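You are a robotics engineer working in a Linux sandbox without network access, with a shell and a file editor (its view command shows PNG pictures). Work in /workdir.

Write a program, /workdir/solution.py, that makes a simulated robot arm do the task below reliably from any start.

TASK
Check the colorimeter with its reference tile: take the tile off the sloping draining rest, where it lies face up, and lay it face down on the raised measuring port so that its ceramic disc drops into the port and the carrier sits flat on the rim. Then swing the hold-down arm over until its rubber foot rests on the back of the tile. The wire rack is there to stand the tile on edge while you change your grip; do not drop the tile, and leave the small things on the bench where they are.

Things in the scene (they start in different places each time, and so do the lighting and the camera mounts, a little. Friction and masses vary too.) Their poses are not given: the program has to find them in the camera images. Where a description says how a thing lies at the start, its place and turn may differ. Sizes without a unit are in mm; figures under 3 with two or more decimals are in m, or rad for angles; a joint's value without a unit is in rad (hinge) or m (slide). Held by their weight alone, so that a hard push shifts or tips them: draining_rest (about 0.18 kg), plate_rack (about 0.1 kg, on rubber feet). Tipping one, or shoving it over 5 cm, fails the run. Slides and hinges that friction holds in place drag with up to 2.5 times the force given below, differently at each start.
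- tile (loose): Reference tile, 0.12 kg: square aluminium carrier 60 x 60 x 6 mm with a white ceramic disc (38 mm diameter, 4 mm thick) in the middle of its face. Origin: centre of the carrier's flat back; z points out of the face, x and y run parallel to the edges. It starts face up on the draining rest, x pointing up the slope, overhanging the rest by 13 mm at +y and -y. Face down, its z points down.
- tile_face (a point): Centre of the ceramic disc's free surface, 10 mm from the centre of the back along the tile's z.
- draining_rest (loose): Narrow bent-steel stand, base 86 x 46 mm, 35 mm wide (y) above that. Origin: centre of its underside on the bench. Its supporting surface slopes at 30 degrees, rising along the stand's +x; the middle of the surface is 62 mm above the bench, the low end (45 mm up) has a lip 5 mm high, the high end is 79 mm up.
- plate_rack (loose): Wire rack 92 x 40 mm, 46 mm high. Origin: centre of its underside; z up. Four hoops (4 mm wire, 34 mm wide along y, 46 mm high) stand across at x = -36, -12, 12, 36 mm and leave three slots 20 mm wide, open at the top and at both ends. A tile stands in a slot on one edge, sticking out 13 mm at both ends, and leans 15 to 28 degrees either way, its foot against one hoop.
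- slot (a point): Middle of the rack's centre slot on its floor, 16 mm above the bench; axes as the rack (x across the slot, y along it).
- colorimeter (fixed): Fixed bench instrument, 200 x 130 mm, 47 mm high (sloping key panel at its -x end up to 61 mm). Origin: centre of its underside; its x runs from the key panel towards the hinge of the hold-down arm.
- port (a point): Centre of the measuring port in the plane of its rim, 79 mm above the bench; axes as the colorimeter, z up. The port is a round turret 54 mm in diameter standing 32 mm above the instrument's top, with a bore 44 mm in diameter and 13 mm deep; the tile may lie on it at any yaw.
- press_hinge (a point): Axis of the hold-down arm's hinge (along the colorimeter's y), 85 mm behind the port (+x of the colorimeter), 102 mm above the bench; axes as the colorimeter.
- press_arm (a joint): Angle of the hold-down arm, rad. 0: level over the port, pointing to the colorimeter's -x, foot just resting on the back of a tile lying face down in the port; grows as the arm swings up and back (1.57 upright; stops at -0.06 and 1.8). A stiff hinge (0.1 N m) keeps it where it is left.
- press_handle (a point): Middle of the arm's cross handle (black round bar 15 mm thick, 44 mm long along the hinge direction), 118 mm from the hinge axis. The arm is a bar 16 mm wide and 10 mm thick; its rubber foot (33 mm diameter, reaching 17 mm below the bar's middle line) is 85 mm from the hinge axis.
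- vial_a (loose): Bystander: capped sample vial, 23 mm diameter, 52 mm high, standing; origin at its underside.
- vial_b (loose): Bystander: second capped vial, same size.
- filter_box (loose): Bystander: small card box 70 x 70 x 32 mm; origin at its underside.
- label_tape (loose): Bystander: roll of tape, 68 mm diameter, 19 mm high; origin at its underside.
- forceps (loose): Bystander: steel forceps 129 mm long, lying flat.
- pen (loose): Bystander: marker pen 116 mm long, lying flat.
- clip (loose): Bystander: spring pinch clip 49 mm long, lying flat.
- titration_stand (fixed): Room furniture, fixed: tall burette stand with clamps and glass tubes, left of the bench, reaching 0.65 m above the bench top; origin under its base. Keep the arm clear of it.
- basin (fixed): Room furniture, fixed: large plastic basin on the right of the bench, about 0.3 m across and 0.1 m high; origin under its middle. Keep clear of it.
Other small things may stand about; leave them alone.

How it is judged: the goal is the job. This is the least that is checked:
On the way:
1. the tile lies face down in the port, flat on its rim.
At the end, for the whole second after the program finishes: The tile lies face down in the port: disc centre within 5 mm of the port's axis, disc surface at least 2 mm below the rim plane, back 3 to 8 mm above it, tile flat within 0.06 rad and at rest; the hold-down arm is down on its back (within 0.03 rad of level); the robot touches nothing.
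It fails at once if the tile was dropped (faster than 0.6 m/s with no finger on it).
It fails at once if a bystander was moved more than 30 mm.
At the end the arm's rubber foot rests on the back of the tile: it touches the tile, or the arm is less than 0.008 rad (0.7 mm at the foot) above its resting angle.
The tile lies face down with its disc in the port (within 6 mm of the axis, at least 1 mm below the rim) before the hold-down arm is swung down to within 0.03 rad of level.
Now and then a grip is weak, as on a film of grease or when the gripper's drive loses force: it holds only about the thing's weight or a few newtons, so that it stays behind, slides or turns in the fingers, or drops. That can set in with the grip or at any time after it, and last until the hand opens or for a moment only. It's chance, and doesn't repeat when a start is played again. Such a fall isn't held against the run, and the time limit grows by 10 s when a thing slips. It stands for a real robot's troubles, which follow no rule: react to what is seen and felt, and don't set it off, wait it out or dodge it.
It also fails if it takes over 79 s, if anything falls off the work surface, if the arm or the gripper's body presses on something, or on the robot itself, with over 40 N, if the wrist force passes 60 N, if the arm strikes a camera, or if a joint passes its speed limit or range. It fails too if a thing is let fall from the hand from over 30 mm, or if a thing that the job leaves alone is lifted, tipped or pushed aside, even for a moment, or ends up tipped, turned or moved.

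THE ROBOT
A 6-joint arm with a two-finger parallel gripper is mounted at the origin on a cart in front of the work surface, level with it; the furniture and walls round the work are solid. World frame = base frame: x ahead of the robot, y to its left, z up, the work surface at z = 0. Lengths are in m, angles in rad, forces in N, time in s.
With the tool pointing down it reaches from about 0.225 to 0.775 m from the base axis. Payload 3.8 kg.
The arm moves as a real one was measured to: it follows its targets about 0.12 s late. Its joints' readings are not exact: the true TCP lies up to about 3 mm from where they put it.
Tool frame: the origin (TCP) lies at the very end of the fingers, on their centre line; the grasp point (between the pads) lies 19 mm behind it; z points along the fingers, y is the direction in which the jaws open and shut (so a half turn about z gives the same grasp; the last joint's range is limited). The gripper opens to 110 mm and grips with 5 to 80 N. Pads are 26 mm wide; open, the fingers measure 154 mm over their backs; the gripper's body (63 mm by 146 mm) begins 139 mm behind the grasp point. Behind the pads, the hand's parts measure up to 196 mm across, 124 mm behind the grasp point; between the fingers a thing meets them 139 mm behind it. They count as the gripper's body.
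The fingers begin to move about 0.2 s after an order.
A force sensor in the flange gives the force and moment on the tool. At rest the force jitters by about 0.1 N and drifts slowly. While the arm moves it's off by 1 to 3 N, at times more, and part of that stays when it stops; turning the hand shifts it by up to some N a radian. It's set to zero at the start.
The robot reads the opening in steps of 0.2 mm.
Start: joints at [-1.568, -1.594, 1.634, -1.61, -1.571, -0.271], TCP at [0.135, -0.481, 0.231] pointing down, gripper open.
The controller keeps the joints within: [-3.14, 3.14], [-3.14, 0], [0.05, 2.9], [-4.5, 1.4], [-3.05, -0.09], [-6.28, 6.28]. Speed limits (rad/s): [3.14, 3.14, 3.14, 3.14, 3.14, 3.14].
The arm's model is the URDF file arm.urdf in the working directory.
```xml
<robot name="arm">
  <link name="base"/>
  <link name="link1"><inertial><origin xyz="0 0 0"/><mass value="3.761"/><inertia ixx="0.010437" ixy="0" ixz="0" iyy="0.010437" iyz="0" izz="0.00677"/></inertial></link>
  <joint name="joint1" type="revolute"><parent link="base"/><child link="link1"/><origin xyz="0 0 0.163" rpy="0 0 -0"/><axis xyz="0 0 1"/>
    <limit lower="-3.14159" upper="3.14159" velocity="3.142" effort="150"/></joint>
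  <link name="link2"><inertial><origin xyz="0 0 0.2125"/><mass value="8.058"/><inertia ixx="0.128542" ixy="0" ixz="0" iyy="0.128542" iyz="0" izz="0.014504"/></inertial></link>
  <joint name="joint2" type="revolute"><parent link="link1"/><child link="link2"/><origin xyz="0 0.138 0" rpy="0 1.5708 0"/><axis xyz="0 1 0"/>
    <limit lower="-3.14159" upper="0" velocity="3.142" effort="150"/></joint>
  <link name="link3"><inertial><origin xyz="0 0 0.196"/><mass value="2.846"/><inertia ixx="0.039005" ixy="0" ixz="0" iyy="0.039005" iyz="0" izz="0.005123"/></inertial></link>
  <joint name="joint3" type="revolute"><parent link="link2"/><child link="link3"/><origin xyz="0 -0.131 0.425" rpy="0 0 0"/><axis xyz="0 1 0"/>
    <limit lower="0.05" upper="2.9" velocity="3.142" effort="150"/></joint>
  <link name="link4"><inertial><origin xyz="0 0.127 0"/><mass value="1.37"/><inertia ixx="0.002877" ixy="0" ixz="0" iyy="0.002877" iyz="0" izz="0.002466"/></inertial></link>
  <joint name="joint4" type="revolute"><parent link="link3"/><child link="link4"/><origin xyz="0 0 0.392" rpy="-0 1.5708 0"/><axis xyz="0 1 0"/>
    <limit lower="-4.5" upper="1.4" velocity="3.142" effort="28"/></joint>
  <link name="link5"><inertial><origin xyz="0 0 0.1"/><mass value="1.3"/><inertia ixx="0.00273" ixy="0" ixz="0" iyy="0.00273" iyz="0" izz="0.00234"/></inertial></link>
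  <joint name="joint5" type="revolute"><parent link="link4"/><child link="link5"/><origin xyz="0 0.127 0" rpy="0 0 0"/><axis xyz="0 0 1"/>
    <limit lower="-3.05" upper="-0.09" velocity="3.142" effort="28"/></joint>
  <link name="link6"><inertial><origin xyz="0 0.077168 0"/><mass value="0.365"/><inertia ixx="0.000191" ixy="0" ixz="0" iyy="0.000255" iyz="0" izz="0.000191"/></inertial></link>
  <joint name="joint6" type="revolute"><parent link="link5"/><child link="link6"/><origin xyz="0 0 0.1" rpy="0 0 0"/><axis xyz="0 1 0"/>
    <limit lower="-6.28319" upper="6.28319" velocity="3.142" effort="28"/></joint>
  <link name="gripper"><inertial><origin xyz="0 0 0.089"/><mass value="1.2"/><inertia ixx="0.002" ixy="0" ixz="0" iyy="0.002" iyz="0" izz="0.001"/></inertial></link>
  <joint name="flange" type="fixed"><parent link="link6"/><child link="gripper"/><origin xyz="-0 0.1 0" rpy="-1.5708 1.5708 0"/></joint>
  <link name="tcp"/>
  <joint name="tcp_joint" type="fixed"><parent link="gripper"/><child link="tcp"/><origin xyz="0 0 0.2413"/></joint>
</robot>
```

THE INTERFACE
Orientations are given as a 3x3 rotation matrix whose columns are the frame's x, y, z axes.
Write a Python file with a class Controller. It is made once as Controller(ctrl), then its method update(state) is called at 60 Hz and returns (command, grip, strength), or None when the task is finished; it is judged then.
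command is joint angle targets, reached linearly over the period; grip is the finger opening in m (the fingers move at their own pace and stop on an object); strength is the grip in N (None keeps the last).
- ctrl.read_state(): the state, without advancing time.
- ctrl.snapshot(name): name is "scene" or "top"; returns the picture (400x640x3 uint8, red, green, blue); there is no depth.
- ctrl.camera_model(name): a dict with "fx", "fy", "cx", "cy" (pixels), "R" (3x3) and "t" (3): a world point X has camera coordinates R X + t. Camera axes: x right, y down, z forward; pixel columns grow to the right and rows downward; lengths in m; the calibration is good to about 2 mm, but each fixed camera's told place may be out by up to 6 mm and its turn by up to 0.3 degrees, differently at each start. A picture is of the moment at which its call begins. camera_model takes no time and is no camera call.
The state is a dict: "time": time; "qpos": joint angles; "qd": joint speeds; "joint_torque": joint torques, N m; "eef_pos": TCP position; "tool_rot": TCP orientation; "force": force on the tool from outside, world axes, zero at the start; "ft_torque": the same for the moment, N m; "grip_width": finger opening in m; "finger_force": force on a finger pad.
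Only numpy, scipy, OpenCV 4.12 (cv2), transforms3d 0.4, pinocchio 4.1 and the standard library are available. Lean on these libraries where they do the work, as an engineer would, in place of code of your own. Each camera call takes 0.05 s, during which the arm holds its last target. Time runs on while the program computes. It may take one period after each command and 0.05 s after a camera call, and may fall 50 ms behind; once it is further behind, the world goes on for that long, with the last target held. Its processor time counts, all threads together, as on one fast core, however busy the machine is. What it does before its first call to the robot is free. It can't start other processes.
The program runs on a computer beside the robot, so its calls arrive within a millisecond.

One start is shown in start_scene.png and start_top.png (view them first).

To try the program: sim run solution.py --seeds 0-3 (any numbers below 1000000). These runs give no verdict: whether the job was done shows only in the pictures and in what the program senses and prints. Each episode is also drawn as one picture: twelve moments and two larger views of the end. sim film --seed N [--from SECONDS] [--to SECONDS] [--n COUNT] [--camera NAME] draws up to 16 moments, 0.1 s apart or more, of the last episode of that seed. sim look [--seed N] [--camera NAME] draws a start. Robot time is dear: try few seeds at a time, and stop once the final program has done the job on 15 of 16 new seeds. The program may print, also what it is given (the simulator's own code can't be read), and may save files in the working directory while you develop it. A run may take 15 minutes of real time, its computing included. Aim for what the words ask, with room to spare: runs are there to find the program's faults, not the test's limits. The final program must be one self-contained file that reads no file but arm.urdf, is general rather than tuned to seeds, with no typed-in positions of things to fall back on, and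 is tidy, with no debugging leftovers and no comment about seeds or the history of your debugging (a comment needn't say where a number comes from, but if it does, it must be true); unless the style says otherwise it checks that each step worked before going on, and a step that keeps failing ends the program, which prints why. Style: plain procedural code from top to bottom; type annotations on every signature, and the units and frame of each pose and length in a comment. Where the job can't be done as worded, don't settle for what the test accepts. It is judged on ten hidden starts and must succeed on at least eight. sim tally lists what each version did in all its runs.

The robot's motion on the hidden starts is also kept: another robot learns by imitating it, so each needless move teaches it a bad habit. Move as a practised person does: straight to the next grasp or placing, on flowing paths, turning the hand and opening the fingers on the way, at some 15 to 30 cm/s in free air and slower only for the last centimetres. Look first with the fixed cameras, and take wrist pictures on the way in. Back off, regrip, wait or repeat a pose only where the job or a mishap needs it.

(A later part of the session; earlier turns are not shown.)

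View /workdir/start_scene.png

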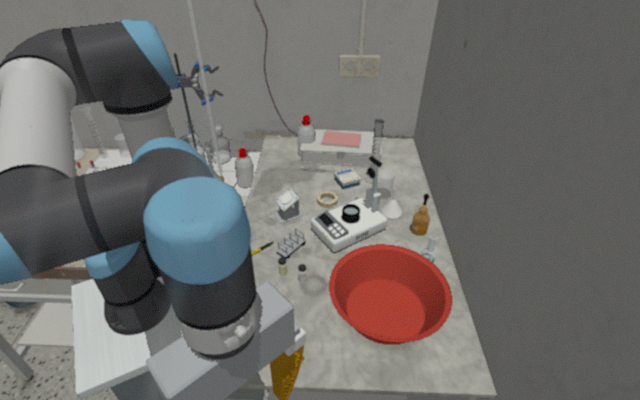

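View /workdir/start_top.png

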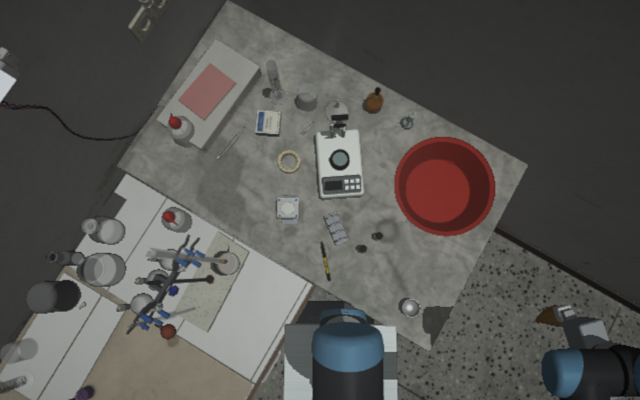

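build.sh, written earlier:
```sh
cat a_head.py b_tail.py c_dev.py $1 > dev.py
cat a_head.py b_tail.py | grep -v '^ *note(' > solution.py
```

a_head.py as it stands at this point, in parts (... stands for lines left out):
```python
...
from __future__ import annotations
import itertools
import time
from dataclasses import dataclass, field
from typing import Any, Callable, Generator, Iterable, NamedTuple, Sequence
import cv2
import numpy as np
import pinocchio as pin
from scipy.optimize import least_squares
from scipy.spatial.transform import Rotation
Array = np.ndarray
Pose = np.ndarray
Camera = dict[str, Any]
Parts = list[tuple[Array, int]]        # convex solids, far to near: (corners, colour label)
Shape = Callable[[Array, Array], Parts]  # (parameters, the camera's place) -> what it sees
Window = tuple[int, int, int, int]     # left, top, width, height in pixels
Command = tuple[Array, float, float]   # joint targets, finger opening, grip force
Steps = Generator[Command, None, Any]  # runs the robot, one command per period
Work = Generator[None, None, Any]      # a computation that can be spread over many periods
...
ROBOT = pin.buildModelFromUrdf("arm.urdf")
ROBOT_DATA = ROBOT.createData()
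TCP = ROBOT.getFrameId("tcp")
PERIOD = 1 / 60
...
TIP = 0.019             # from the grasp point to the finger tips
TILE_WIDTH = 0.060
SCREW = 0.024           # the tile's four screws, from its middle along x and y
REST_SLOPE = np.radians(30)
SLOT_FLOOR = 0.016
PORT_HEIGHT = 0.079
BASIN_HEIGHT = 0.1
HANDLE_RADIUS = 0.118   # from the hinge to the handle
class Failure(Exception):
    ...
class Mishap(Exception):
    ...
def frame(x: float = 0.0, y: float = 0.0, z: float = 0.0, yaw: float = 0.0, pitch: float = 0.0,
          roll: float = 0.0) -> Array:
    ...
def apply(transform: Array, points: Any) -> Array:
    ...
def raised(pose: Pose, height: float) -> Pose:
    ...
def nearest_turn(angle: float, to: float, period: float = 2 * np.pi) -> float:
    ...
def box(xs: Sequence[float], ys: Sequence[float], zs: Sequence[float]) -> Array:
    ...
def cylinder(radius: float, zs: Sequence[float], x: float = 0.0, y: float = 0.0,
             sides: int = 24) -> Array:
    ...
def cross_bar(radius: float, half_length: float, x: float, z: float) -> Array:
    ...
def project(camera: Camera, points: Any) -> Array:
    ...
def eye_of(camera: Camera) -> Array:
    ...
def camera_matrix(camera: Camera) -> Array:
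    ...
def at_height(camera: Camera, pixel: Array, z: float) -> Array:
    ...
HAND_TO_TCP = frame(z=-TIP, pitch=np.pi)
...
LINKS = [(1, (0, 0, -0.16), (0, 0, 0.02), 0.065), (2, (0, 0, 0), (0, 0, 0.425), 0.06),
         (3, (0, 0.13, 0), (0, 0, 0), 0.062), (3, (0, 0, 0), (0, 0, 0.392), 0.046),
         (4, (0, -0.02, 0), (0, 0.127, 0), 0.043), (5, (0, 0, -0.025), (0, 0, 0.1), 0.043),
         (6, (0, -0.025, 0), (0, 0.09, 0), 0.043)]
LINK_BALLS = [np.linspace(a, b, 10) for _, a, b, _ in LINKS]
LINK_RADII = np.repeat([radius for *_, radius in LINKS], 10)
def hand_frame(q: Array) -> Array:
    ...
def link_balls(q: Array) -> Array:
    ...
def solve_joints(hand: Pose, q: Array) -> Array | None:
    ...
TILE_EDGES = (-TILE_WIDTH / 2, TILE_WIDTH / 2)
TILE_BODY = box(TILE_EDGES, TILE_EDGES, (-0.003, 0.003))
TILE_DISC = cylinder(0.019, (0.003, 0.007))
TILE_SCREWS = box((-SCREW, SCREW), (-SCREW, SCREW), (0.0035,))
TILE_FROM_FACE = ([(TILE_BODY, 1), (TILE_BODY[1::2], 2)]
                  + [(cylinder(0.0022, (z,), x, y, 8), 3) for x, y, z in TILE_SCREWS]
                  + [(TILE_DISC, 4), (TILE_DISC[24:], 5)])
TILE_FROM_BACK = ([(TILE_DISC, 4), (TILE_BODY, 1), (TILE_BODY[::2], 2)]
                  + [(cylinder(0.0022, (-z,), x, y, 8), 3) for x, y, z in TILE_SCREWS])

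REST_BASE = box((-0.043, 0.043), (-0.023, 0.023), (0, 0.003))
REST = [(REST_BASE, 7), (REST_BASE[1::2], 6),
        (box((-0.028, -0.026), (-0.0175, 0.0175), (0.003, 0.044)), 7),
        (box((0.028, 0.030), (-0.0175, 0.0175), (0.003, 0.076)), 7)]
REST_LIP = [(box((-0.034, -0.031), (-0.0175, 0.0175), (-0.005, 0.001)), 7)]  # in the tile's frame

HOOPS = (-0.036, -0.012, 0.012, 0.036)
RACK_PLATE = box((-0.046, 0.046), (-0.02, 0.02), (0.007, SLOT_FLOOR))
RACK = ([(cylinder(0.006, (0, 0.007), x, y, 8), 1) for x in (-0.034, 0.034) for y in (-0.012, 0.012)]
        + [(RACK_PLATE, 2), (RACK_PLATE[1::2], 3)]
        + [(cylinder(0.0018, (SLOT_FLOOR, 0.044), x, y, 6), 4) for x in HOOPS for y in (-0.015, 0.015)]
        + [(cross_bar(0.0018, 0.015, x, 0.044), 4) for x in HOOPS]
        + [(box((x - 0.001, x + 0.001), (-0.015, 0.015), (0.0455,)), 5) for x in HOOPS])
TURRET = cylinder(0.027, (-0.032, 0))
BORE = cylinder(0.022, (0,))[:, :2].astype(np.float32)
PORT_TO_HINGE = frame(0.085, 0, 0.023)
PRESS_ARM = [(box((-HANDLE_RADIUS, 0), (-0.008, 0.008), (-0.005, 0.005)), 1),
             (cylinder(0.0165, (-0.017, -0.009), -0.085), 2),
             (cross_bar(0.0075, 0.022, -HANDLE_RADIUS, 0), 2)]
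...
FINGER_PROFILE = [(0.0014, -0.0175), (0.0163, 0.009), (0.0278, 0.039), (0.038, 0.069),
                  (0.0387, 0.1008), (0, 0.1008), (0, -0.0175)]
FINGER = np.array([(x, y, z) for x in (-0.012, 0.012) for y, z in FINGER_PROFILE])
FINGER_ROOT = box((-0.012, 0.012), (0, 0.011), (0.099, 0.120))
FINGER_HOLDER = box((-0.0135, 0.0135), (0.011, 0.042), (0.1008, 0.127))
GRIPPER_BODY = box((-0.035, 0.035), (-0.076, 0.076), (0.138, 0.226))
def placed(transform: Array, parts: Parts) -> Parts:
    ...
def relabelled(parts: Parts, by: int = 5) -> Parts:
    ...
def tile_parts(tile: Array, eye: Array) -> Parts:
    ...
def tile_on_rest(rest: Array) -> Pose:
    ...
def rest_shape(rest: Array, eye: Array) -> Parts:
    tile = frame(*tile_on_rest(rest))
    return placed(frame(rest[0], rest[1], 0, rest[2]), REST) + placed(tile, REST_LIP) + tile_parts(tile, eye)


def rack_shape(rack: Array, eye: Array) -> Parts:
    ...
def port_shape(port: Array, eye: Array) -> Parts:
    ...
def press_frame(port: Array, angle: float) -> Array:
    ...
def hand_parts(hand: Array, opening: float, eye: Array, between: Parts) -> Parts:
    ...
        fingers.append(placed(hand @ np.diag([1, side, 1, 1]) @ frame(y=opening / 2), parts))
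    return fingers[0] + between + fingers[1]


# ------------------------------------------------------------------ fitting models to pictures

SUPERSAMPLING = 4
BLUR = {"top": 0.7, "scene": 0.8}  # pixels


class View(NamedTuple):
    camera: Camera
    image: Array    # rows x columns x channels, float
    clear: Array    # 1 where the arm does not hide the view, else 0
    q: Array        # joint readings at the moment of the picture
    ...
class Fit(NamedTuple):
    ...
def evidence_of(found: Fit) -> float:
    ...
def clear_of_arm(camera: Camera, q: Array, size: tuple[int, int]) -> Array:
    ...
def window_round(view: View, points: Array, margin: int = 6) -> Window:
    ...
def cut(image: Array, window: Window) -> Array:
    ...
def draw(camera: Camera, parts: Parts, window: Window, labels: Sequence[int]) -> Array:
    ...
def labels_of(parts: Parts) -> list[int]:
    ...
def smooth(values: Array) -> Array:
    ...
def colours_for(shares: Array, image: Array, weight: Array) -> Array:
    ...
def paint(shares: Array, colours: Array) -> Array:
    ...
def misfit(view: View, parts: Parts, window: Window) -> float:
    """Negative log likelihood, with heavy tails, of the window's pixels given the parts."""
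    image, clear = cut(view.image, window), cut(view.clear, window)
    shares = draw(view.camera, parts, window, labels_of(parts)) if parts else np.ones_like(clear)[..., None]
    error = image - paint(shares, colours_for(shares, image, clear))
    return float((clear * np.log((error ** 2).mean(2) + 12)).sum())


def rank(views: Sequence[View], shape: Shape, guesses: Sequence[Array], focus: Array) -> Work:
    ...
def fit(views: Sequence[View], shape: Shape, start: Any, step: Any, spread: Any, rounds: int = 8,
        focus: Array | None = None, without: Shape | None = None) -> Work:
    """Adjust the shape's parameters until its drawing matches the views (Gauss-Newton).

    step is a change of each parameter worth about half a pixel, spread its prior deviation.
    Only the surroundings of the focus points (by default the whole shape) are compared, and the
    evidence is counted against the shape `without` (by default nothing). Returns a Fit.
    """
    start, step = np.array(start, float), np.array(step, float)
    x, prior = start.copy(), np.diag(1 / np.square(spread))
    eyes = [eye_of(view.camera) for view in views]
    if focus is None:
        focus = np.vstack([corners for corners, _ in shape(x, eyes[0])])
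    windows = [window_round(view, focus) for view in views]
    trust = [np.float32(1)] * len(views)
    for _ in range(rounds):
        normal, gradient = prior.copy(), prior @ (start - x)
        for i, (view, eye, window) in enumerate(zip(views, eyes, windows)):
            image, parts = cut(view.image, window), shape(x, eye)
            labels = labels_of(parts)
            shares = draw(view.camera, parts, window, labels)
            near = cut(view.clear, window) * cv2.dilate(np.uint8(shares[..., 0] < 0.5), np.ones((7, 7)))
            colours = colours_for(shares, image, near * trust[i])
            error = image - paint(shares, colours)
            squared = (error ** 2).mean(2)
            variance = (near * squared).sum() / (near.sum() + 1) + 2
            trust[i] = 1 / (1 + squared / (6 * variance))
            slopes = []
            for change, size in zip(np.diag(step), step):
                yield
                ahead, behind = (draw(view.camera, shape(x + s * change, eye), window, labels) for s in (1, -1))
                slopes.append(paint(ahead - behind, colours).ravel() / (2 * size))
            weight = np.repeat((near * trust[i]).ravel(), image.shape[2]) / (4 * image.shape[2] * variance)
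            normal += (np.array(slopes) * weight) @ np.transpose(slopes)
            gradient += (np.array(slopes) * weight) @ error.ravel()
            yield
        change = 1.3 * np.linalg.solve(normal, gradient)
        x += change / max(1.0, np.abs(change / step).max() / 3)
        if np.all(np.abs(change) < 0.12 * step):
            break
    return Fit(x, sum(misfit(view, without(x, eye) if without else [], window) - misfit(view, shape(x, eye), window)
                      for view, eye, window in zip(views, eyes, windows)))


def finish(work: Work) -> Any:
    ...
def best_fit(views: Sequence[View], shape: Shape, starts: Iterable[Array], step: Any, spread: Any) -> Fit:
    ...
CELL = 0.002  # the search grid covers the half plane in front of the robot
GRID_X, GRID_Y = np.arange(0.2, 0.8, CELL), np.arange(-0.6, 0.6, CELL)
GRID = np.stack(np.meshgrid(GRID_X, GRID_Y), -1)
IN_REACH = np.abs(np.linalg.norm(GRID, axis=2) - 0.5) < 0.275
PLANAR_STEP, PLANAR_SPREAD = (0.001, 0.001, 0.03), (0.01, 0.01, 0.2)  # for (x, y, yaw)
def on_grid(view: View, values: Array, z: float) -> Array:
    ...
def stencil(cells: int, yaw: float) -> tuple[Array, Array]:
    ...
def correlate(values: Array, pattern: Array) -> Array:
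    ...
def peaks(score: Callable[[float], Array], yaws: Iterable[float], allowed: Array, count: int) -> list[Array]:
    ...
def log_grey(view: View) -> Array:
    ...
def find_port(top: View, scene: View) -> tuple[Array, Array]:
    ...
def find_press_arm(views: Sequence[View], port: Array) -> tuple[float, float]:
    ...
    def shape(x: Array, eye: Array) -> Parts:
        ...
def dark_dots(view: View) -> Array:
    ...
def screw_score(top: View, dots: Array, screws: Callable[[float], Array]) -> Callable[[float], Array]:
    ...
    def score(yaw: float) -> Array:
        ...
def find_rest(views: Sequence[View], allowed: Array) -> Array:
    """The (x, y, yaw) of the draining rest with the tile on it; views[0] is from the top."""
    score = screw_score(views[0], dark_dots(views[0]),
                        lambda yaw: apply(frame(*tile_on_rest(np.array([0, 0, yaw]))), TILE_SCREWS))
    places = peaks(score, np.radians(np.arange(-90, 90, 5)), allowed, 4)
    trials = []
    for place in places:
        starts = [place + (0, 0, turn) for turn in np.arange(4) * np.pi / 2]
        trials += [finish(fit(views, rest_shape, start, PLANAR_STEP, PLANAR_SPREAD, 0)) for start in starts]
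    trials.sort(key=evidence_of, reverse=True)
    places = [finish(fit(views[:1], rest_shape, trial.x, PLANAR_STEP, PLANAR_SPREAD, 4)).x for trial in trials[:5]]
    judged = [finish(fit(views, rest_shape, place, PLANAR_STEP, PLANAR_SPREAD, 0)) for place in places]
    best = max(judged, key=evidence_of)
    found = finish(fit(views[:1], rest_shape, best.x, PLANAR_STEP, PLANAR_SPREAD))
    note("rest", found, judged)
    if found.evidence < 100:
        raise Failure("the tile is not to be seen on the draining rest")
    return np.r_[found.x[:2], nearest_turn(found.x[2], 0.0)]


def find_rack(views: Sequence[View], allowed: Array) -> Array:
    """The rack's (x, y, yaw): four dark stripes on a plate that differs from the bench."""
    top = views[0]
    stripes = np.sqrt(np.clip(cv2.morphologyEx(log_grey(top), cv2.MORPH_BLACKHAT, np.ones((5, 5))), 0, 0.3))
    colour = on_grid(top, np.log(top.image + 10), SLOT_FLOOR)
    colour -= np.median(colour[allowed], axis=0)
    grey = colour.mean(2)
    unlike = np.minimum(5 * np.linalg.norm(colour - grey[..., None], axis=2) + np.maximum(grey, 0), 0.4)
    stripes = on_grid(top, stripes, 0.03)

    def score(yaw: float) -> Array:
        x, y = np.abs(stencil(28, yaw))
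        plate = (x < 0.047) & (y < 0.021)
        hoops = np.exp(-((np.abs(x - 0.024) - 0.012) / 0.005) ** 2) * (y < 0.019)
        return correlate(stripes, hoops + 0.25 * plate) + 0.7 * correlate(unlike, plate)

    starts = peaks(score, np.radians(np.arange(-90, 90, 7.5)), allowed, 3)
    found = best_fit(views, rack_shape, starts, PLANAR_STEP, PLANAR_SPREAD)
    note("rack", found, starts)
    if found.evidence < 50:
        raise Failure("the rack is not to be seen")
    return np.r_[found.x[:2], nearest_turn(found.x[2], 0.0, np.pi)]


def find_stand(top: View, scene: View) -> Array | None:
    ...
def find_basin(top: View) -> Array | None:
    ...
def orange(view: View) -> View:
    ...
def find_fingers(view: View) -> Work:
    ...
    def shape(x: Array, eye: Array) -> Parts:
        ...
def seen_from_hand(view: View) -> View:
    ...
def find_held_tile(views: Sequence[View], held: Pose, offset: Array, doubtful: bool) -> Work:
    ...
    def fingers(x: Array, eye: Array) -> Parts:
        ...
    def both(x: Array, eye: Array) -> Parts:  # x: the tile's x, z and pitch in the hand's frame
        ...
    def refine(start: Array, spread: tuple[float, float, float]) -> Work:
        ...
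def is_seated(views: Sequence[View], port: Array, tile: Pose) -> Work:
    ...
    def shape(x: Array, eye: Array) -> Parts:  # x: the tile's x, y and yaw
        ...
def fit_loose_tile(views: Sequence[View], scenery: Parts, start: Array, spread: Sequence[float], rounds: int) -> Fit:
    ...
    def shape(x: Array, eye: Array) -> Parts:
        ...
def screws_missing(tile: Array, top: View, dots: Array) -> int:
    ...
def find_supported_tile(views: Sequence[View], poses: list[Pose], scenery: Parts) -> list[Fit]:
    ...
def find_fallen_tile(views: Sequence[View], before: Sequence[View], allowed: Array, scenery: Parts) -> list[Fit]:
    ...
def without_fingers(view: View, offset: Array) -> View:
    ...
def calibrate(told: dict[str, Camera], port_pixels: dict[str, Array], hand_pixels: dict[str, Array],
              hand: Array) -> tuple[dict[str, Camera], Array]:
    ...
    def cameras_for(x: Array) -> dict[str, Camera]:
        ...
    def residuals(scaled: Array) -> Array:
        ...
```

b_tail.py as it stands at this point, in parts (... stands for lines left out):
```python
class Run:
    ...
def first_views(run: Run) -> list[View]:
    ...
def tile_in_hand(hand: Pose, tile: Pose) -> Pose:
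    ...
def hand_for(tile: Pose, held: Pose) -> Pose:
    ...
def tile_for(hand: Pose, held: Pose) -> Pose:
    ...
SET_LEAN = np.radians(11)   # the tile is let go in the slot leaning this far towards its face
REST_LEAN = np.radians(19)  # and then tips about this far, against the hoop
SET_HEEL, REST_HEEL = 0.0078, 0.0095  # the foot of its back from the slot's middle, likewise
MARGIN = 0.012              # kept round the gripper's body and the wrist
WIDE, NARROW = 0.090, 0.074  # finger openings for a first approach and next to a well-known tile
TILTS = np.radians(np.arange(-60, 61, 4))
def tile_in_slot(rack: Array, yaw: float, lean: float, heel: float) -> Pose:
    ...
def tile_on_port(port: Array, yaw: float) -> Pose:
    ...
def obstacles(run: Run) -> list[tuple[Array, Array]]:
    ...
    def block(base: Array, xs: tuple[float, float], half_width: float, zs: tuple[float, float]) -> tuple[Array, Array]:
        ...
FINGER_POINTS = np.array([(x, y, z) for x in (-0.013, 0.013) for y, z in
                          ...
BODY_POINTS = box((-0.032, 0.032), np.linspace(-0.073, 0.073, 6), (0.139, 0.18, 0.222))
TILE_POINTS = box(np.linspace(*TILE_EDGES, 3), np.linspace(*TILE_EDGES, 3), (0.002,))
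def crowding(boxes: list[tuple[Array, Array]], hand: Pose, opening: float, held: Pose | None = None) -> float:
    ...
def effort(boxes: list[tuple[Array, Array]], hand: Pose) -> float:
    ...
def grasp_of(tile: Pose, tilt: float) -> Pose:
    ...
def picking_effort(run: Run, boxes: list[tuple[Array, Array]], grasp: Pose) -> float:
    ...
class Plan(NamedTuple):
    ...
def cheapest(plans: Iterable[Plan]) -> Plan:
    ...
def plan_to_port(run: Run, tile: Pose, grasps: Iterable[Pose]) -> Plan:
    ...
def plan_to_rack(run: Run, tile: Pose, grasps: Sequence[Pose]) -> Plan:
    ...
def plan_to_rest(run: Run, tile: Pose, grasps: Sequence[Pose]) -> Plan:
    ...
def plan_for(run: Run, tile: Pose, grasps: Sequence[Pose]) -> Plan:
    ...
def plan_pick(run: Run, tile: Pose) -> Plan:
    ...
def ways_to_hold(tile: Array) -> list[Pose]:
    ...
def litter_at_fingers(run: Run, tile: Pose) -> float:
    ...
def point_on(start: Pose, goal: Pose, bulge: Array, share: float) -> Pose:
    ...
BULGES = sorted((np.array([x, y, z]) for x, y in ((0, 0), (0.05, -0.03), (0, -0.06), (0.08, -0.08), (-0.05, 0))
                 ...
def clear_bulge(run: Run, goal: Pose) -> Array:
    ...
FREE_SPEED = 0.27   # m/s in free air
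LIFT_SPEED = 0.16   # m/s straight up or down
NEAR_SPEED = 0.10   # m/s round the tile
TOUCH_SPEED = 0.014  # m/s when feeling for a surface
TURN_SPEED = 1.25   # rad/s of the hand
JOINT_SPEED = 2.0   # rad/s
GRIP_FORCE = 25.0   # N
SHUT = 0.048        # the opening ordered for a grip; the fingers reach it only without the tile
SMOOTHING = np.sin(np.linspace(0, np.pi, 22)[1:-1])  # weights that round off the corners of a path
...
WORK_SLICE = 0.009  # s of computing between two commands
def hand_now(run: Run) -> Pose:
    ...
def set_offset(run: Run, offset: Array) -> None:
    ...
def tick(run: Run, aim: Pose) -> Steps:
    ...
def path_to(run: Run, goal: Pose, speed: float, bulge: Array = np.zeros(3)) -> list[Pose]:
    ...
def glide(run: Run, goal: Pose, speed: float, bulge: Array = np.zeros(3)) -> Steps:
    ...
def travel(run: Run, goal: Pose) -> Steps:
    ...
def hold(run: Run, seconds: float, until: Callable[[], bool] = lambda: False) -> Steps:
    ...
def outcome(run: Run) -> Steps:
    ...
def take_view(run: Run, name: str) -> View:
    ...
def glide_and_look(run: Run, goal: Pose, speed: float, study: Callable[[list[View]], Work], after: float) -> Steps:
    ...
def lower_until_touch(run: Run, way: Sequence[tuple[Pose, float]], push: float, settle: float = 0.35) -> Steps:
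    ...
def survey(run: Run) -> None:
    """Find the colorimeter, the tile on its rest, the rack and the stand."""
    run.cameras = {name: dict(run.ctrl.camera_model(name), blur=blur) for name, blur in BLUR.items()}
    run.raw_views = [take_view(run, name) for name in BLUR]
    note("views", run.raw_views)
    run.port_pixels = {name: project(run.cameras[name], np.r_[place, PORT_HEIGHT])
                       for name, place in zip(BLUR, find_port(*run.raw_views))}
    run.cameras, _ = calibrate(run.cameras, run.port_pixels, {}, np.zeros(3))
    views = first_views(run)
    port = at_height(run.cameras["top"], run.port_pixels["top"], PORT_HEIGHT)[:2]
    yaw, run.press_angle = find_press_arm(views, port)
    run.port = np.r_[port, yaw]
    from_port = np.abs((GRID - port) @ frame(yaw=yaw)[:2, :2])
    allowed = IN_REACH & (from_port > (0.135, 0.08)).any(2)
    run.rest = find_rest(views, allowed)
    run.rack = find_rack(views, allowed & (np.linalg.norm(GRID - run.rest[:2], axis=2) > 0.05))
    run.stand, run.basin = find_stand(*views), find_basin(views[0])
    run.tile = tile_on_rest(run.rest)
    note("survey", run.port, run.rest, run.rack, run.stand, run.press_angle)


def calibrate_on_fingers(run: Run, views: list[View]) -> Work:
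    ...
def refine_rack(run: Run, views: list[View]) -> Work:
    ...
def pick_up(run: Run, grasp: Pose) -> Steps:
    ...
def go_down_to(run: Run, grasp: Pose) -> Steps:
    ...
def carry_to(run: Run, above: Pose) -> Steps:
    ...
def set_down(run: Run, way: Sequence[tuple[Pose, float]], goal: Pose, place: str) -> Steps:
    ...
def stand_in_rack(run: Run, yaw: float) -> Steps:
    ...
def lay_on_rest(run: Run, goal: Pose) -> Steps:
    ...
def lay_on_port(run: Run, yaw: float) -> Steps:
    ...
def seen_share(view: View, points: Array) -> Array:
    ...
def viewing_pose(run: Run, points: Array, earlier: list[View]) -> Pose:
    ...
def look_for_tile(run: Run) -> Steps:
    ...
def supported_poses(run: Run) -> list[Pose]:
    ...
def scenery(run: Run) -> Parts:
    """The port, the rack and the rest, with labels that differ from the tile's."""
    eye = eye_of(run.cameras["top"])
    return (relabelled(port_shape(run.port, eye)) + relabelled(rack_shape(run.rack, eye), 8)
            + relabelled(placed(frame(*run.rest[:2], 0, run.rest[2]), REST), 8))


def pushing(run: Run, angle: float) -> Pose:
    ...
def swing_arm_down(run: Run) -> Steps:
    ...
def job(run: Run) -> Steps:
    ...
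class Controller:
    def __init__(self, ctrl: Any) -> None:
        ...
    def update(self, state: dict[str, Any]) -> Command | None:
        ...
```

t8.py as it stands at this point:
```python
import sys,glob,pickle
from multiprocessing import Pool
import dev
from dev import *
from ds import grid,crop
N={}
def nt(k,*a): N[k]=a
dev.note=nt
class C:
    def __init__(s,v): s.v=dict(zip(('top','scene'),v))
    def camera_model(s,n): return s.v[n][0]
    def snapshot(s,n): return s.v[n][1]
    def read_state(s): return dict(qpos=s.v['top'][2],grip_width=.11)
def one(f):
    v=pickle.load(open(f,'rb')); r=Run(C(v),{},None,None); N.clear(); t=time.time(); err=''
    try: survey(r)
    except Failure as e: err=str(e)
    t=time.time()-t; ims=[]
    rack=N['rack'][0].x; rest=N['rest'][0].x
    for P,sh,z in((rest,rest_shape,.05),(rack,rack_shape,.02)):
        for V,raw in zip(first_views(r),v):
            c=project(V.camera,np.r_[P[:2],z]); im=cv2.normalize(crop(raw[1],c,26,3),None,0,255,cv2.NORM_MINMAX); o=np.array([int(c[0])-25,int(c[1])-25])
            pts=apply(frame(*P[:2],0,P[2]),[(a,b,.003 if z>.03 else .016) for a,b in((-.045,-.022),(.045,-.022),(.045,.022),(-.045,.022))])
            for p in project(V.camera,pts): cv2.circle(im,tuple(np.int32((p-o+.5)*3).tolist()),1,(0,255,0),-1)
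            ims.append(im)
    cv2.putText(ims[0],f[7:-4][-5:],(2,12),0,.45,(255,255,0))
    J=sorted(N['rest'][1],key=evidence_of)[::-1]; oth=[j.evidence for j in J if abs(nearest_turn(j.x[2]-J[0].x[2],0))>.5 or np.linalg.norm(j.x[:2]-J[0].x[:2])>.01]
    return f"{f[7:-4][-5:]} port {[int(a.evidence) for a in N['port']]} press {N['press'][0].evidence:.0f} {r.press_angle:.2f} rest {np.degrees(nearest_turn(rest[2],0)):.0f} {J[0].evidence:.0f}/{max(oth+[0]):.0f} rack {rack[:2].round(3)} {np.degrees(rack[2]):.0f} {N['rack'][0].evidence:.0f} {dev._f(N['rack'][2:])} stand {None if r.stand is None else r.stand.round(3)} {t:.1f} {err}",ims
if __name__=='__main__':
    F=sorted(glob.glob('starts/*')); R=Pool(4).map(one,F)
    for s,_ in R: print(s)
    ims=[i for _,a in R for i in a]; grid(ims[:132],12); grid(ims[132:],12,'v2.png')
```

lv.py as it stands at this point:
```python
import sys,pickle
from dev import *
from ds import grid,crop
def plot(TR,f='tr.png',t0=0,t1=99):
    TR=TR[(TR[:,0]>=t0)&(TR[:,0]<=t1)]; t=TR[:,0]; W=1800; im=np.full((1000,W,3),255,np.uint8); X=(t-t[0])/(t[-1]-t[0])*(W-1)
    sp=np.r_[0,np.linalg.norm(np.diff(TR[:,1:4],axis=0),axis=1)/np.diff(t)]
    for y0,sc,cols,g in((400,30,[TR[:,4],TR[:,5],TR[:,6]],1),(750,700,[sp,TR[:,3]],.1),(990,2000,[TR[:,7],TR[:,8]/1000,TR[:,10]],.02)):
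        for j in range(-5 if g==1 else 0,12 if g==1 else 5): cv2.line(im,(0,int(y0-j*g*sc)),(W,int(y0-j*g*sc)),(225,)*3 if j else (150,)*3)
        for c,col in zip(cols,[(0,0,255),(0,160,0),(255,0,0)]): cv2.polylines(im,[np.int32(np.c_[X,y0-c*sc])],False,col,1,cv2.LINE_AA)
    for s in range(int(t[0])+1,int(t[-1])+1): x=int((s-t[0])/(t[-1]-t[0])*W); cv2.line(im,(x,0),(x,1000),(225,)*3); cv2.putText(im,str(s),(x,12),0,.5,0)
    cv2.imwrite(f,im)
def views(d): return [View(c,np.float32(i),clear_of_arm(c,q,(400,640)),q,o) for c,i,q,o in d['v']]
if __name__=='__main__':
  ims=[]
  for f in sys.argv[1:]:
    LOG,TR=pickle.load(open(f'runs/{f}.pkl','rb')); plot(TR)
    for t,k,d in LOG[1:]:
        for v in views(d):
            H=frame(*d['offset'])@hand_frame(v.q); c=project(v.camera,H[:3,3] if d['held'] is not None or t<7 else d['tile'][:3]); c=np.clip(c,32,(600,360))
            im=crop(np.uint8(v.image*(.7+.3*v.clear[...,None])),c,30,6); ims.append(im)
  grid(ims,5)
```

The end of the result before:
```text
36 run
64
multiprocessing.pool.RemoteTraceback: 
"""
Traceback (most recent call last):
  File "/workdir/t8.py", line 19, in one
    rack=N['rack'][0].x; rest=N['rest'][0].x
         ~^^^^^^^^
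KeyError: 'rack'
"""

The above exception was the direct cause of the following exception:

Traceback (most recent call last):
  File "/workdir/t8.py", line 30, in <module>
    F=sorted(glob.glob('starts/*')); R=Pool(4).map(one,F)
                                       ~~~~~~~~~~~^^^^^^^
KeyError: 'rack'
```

```bash
cd /workdir; python - <<'E'
import pickle,glob,numpy as np,cv2
o=[]
for f in sorted(glob.glob('starts/*'))[::4]:
    v=pickle.load(open(f,'rb')); r=[]
    for c,im,_,_ in v:
        a=(im[...,0].astype(np.float32)-im[...,2])/1.414; h=np.diff(a,axis=1)/1.414; r.append(round(float(np.mean(np.minimum(abs(h),8))*1.25),1))
    o.append(r)
print(o)
s=open('a_head.py').read()
s=s.replace('''BLUR = {"top": 0.7, "scene": 0.8}  # pixels
''','''OPTICS = {"top": {"blur": 0.7, "noise": 1.0}, "scene": {"blur": 0.8, "noise": 2.5}}  # pixels, grey levels
# Brightness and two colour differences. Shadows spoil the first far more than the other two.
OPPONENT = np.float32(np.array([[1, 1, 1], [1, 0, -1], [1, -2, 1]]).T / np.sqrt([3, 2, 6]))
''')
s=s.replace('''def draw(''','''def pixels_of(view: View, window: Window) -> Array:
    image = cut(view.image, window)
    return image @ OPPONENT if image.shape[2] == 3 else image


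def draw(''')
s=s.replace("    image, clear = cut(view.image, window), cut(view.clear, window)\n","    image, clear = pixels_of(view, window), cut(view.clear, window)\n")
s=s.replace('''    error = image - paint(shares, colours_for(shares, image, clear))
    return float((clear * np.log((error ** 2).mean(2) + 12)).sum())
''','''    squared = (image - paint(shares, colours_for(shares, image, clear))) ** 2
    tint = squared[..., 1:].sum(2) + 3 * view.camera["noise"] ** 2
    return float((clear * np.log((squared[..., 0] + 36) * tint)).sum())
''')
s=s.replace("image, parts = cut(view.image, window), shape(x, eye)","image, parts = pixels_of(view, window), shape(x, eye)")
s=s.replace('''            squared = (error ** 2).mean(2)
            variance = (near * squared).sum() / (near.sum() + 1) + 2
            trust[i] = 1 / (1 + squared / (6 * variance))
''','''            variance = np.tensordot(near, error ** 2, 2) / (near.sum() + 1) + 1
            trust[i] = 1 / (1 + (error ** 2 / variance).mean(2) / 5)
''').replace("weight = np.repeat((near * trust[i]).ravel(), image.shape[2]) / (4 * image.shape[2] * variance)","weight = ((near * trust[i])[..., None] / (6 * variance)).ravel()")
# rest: open frame with separately lit wall faces; all four quarter turns are fitted to both views
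a=s.index("REST_BASE = "); b=s.index("HOOPS =")
s=s[:a]+'''REST_BASE = box((-0.043, 0.043), (-0.023, 0.023), (0, 0.003))
REST = [(REST_BASE, 7), (REST_BASE[1::2], 6)]
REST_WALLS = [(box((-0.029, -0.026), (-0.0175, 0.0175), (0.003, 0.044)), 7),
              (box((0.027, 0.030), (-0.0175, 0.0175), (0.003, 0.076)), 8)]
REST_LIP = [(box((-0.034, -0.031), (-0.0175, 0.0175), (-0.005, 0.001)), 1)]  # in the tile's frame

'''+s[b:]
s=s.replace('''    tile = frame(*tile_on_rest(rest))
    return placed(frame(rest[0], rest[1], 0, rest[2]), REST) + placed(tile, REST_LIP) + tile_parts(tile, eye)
''','''    base, tile = frame(rest[0], rest[1], 0, rest[2]), frame(*tile_on_rest(rest))
    walls = REST_WALLS if base[:3, 0] @ (eye - base[:3, 3]) > 0 else REST_WALLS[::-1]
    return placed(base, REST + walls) + placed(tile, REST_LIP) + tile_parts(tile, eye)
''')
a=s.index("    trials = []\n    for place in places:"); b=s.index('    note("rest"')
s=s[:a]+'''    quarters = [np.array([0, 0, turn]) for turn in np.arange(4) * np.pi / 2]
    trials = [finish(fit(views, rest_shape, place + turn, PLANAR_STEP, PLANAR_SPREAD, 0))
              for place in places for turn in quarters]
    place = finish(fit(views[:1], rest_shape, max(trials, key=evidence_of).x, PLANAR_STEP, PLANAR_SPREAD, 3)).x
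    # The screws look much the same at each quarter turn; the stand beneath tells which it is.
    turns = [finish(fit(views, rest_shape, place + turn, PLANAR_STEP, PLANAR_SPREAD, 4)).x for turn in quarters]
    misfits = finish(rank(views, rest_shape, turns, cylinder(0.05, (0, 0.085), *place[:2])))
    judged = [Fit(x, misfits.max() - m) for x, m in zip(turns, misfits)]  #DEV
    found = finish(fit(views[:1], rest_shape, turns[misfits.argmin()], PLANAR_STEP, PLANAR_SPREAD))
'''+s[b:]
s=s.replace("    found = best_fit(views, rack_shape, starts, PLANAR_STEP, PLANAR_SPREAD)\n    note(\"rack\", found, starts)","    found = best_fit(views, rack_shape, starts, PLANAR_STEP, PLANAR_SPREAD)\n    note(\"rack\", found, np.argmin([np.linalg.norm(s[:2]-found.x[:2]) for s in starts]), min(np.linalg.norm(s[:2]-found.x[:2]) for s in starts))")
open('a_head.py','w').write(s)
s=open('b_tail.py').read()
s=s.replace("dict(run.ctrl.camera_model(name), blur=blur) for name, blur in BLUR.items()","run.ctrl.camera_model(name) | optics for name, optics in OPTICS.items()").replace("BLUR","OPTICS")
s=s.replace("run.rest[2]), REST), 8)","run.rest[2]), REST + REST_WALLS), 8)")
open('b_tail.py','w').write(s)
s=open('t8.py').read().replace("rack=N['rack'][0].x;","N.setdefault('rack',(Fit(np.array([.5,0,0]),0),)); N.setdefault('rest',(N['rack'][0],[N['rack'][0]])); N.setdefault('press',N['rack']); rack=N['rack'][0].x;")
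open('t8.py','w').write(s)
s=open('lv.py').read().replace("return [View(c,np.float32(i),clear_of_arm(c,q,(400,640)),q,o) for c,i,q,o in d['v']]","return [View(c|OPTICS['top' if c['fx']>450 else 'scene'],np.float32(i),clear_of_arm(c,q,(400,640)),q,o) for c,i,q,o in d['v']]")
open('lv.py','w').write(s)
E
sed -i "s/grep -v '^ \*note('/grep -v -e '^ *note(' -e '#DEV'/" build.sh; sh build.sh; OMP_NUM_THREADS=1 python t8.py
```

```text
[[0.5, 1.2], [0.6, 1.3], [0.7, 1.3], [0.6, 1.4], [0.5, 1.3], [0.5, 1.4], [0.6, 1.3], [0.6, 1.3], [0.5, 1.3], [0.5, 1.4], [0.5, 1.3], [0.5, 1.3], [0.5, 1.3], [0.6, 1.3], [0.6, 1.3], [0.6, 1.4]]
a00 port [2047, 1451] press 1278 1.65 rest 28 1046/250 rack [0.452 0.139] 47 1172 (0.0048) stand [0.318 0.331] 2.0 
a01 port [1870, 1026] press 973 1.50 rest 11 1420/457 rack [0.41  0.192] 12 999 (0.0017) stand [0.314 0.333] 2.2 
a02 port [1708, 920] press 1168 1.75 rest 22 1284/120 rack [0.507 0.187] -27 1048 (0.003) stand [0.318 0.334] 1.8 
a03 port [1869, 1072] press 995 1.54 rest 21 1255/210 rack [0.491 0.068] -9 1542 (0.0009) stand [0.316 0.329] 1.8 
a04 port [1852, 1194] press 1382 1.75 rest -12 1401/428 rack [0.53 0.17] -19 1852 (0.0017) stand [0.314 0.33 ] 2.2 
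a05 port [1873, 1161] press 1061 1.57 rest 16 1312/346 rack [0.476 0.209] 18 1711 (0.0026) stand [0.318 0.33 ] 1.9 
a06 port [1281, 1012] press 896 1.48 rest 2 1143/343 rack [0.459 0.197] -12 1144 (0.0015) stand [0.317 0.331] 1.6 
a07 port [1729, 1126] press 1100 1.76 rest 24 951/207 rack [0.492 0.158] 27 996 (0.0016) stand [0.318 0.328] 2.0 
a08 port [2101, 1272] press 1097 1.54 rest 39 1793/151 rack [0.442 0.143] -11 1799 (0.0019) stand [0.32 0.33] 1.9 
a09 port [1236, 1307] press 1121 1.56 rest 43 1188/173 rack [0.605 0.193] 14 1172 (0.0068) stand [0.316 0.334] 2.5 
a10 port [1907, 1205] press 1027 1.50 rest -6 1463/622 rack [0.446 0.193] 49 829 (0.0025) stand [0.316 0.331] 2.1 
a11 port [1683, 826] press 1024 1.66 rest -24 934/188 rack [0.567 0.115] -7 956 (0.0027) stand [0.314 0.316] 2.3 
a12 port [1691, 1212] press 1224 1.60 rest 14 1531/266 rack [0.579 0.205] -6 1485 (0.0017) stand [0.315 0.332] 1.8 
a13 port [1887, 1238] press 1047 1.61 rest -16 1369/885 rack [0.562 0.168] -19 1605 (0.0015) stand [0.313 0.326] 1.8 
a14 port [1967, 1226] press 1128 1.52 rest 21 1710/249 rack [0.57  0.108] 12 1094 (0.0031) stand [0.318 0.336] 2.1 
a15 port [1580, 1160] press 1042 1.58 rest -21 1064/391 rack [0.453 0.143] 20 998 (0.0012) stand [0.315 0.339] 1.7 
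05455 port [1660, 1277] press 1295 1.71 rest 12 1509/432 rack [0.408 0.162] 15 228 (0.0043) stand [0.313 0.327] 1.8 
05562 port [1471, 1038] press 934 1.61 rest -2 1390/323 rack [0.609 0.186] 9 558 (0.0103) stand [0.315 0.329] 1.7 
45946 port [1871, 1070] press 1205 1.58 rest -0 1118/200 rack [0.392 0.183] 9 1226 (0.0037) stand [0.314 0.329] 1.9 
50299 port [1479, 1251] press 1084 1.53 rest -15 878/332 rack [0.595 0.242] -7 1036 (0.0032) stand [0.326 0.331] 2.0 
65330 port [1531, 1175] press 1103 1.47 rest 5 937/58 rack [0.569 0.198] 2 1350 (0.0009) stand [0.307 0.328] 1.7 
65897 port [1457, 1027] press 797 1.64 rest 8 833/151 rack [0.435 0.21 ] 32 423 (0.0031) stand [0.306 0.304] 1.9 
06206 port [1496, 1147] press 1020 1.69 rest 32 1520/400 rack [0.613 0.142] 7 1348 (0.0038) stand [0.316 0.332] 1.9 
17647 port [1689, 1160] press 1087 1.62 rest 21 1211/205 rack [0.448 0.18 ] 8 848 (0.0025) stand [0.309 0.321] 1.9 
26001 port [1431, 1288] press 1127 1.51 rest 28 1601/715 rack [0.487 0.185] 38 1150 (0.0035) stand [0.323 0.328] 1.8 
66200 port [1562, 921] press 751 1.64 rest -0 1372/529 rack [0.61  0.064] -1 523 (0.0046) stand [0.314 0.327] 1.8 
76802 port [2028, 1241] press 1224 1.71 rest -10 1207/517 rack [0.458 0.068] -3 1767 (0.0005) stand [0.32  0.325] 2.0 
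35421 port [1383, 1299] press 975 1.55 rest 4 1112/498 rack [0.471 0.209] -9 804 (0.0016) stand [0.32  0.333] 2.1 
83486 port [1651, 1111] press 1010 1.57 rest 11 1088/324 rack [0.398 0.174] -9 1197 (0.0016) stand [0.314 0.332] 2.3 
83534 port [1656, 1170] press 867 1.54 rest 48 1451/232 rack [0.626 0.014] -13 1548 (0.0006) stand [0.258 0.32 ] 2.4 
83589 port [1580, 1282] press 1265 1.76 rest 9 1402/458 rack [0.52  0.195] 36 1116 (0.0021) stand [0.316 0.325] 1.7 
83776 port [1509, 1103] press 1252 1.74 rest -12 727/45 rack [0.541 0.143] 26 1022 (0.0014) stand [0.32  0.333] 1.8 
95798 port [1502, 927] press 957 1.54 rest 7 1321/522 rack [0.444 0.195] 33 944 (0.0041) stand [0.326 0.32 ] 2.0 
96555 port [1973, 995] press 1056 1.57 rest -27 1223/630 rack [0.408 0.093] -11 990 (0.0009) stand [0.318 0.328] 2.1 
96848 port [1582, 1044] press 966 1.67 rest -6 1200/452 rack [0.42  0.199] 15 898 (0.0047) stand [0.32  0.328] 2.2 
97809 port [1817, 1506] press 1207 1.59 rest 19 1125/218 rack [0.422 0.149] 15 1174 (0.0007) stand [0.316 0.335] 2.2 
03366 port [1927, 1203] press 1211 1.56 rest -3 1427/404 rack [0.529 0.153] 13 1344 (0.0014) stand [0.324 0.321] 1.7 
03833 port [2056, 1322] press 1204 1.74 rest -3 1612/463 rack [0.544 0.104] 12 1747 (0.0004) stand [0.313 0.327] 1.7 
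07060 port [1577, 887] press 1042 1.59 rest -1 1220/405 rack [0.506 0.167] -1 681 (0.0019) stand [0.31  0.328] 1.7 
07747 port [1686, 940] press 923 1.55 rest 26 1576/225 rack [0.435 0.153] 46 353 (0.0074) stand [0.324 0.321] 2.3 
11507 port [1657, 1038] press 1057 1.51 rest 15 1386/190 rack [0.504 0.174] -1 1243 (0.0026) stand [0.315 0.331] 2.2 
11688 port [1604, 1060] press 1153 1.70 rest 35 1485/320 rack [0.535 0.201] 16 1329 (0.0015) stand [0.316 0.335] 2.1 
16337 port [1753, 1335] press 1370 1.71 rest 57 873/303 rack [0.458 0.165] 8 1216 (0.0015) stand [0.315 0.33 ] 2.2 
16544 port [1866, 1180] press 1289 1.65 rest 27 1600/481 rack [0.487 0.091] 18 1308 (0.0017) stand [0.324 0.323] 2.1 
19987 port [1781, 1240] press 1389 1.74 rest 14 1497/488 rack [0.412 0.103] -15 1059 (0.0007) stand [0.328 0.332] 1.9 
20702 port [1541, 1128] press 1292 1.66 rest 18 1651/463 rack [0.398 0.154] 14 425 (0.0025) stand [0.312 0.324] 2.1 
24762 port [1756, 1297] press 1131 1.50 rest 5 1162/232 rack [0.447 0.077] 3 1172 (0.0015) stand [0.316 0.321] 2.1 
25379 port [1953, 1139] press 1008 1.61 rest -15 1130/643 rack [0.447 0.113] 34 1453 (0.0032) stand [0.31  0.325] 2.2 
28880 port [1898, 1055] press 953 1.67 rest 17 1396/322 rack [0.413 0.119] 22 490 (0.004) stand [0.313 0.329] 2.2 
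29240 port [1796, 1226] press 1082 1.61 rest 4 1747/560 rack [0.473 0.053] 15 1694 (0.0013) stand [0.311 0.337] 2.2 
32405 port [1874, 1368] press 935 1.53 rest 11 1234/212 rack [0.618 0.068] -33 1193 (0.0022) stand [0.322 0.323] 2.5 
34553 port [1625, 1015] press 1297 1.74 rest 9 1058/233 rack [0.411 0.103] 1 501 (0.0018) stand [0.312 0.321] 2.3 
35784 port [1958, 1171] press 1066 1.65 rest 53 1575/10 rack [0.486 0.217] 28 1282 (0.0007) stand [0.322 0.328] 2.2 
37371 port [1764, 1242] press 1189 1.54 rest 13 1394/262 rack [0.474 0.138] 42 1143 (0.0019) stand [0.32  0.325] 2.2 
39587 port [1709, 1291] press 1108 1.49 rest 38 877/219 rack [0.534 0.195] 9 1186 (0.0006) stand [0.319 0.332] 2.2 
41819 port [1851, 1097] press 1195 1.64 rest 41 1265/120 rack [0.478 0.132] 3 1538 (0.0022) stand [0.317 0.331] 2.1 
43277 port [2095, 1182] press 1217 1.75 rest 2 2012/458 rack [0.508 0.151] 42 1263 (0.0023) stand [0.315 0.33 ] 2.1 
44746 port [1471, 1065] press 1162 1.70 rest 18 1626/438 rack [0.425 0.199] 9 881 (0.0068) stand [0.311 0.331] 2.1 
48962 port [1550, 1240] press 1269 1.60 rest 21 1234/487 rack [0.457 0.189] 22 1236 (0.0029) stand [0.312 0.332] 1.7 
49630 port [543, 57] press 0 0.00 rest 0 0/0 rack [0.5 0. ] 0 0 () stand None 0.2 the colorimeter's port is not to be seen
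52789 port [1620, 1116] press 1089 1.68 rest 32 1659/226 rack [0.625 0.174] 4 36 (0.0037) stand None 2.4 the rack is not to be seen
54274 port [1492, 1052] press 1090 1.69 rest 7 1171/398 rack [0.487 0.149] 44 662 (0.0044) stand [0.318 0.336] 2.2 
57575 port [1610, 1309] press 1166 1.53 rest 31 1538/185 rack [0.445 0.086] -12 1377 (0.005) stand [0.318 0.322] 2.3 
57770 port [1737, 1067] press 1255 1.75 rest 13 1671/354 rack [0.506 0.09 ] -20 753 (0.0062) stand [0.323 0.323] 2.2
```

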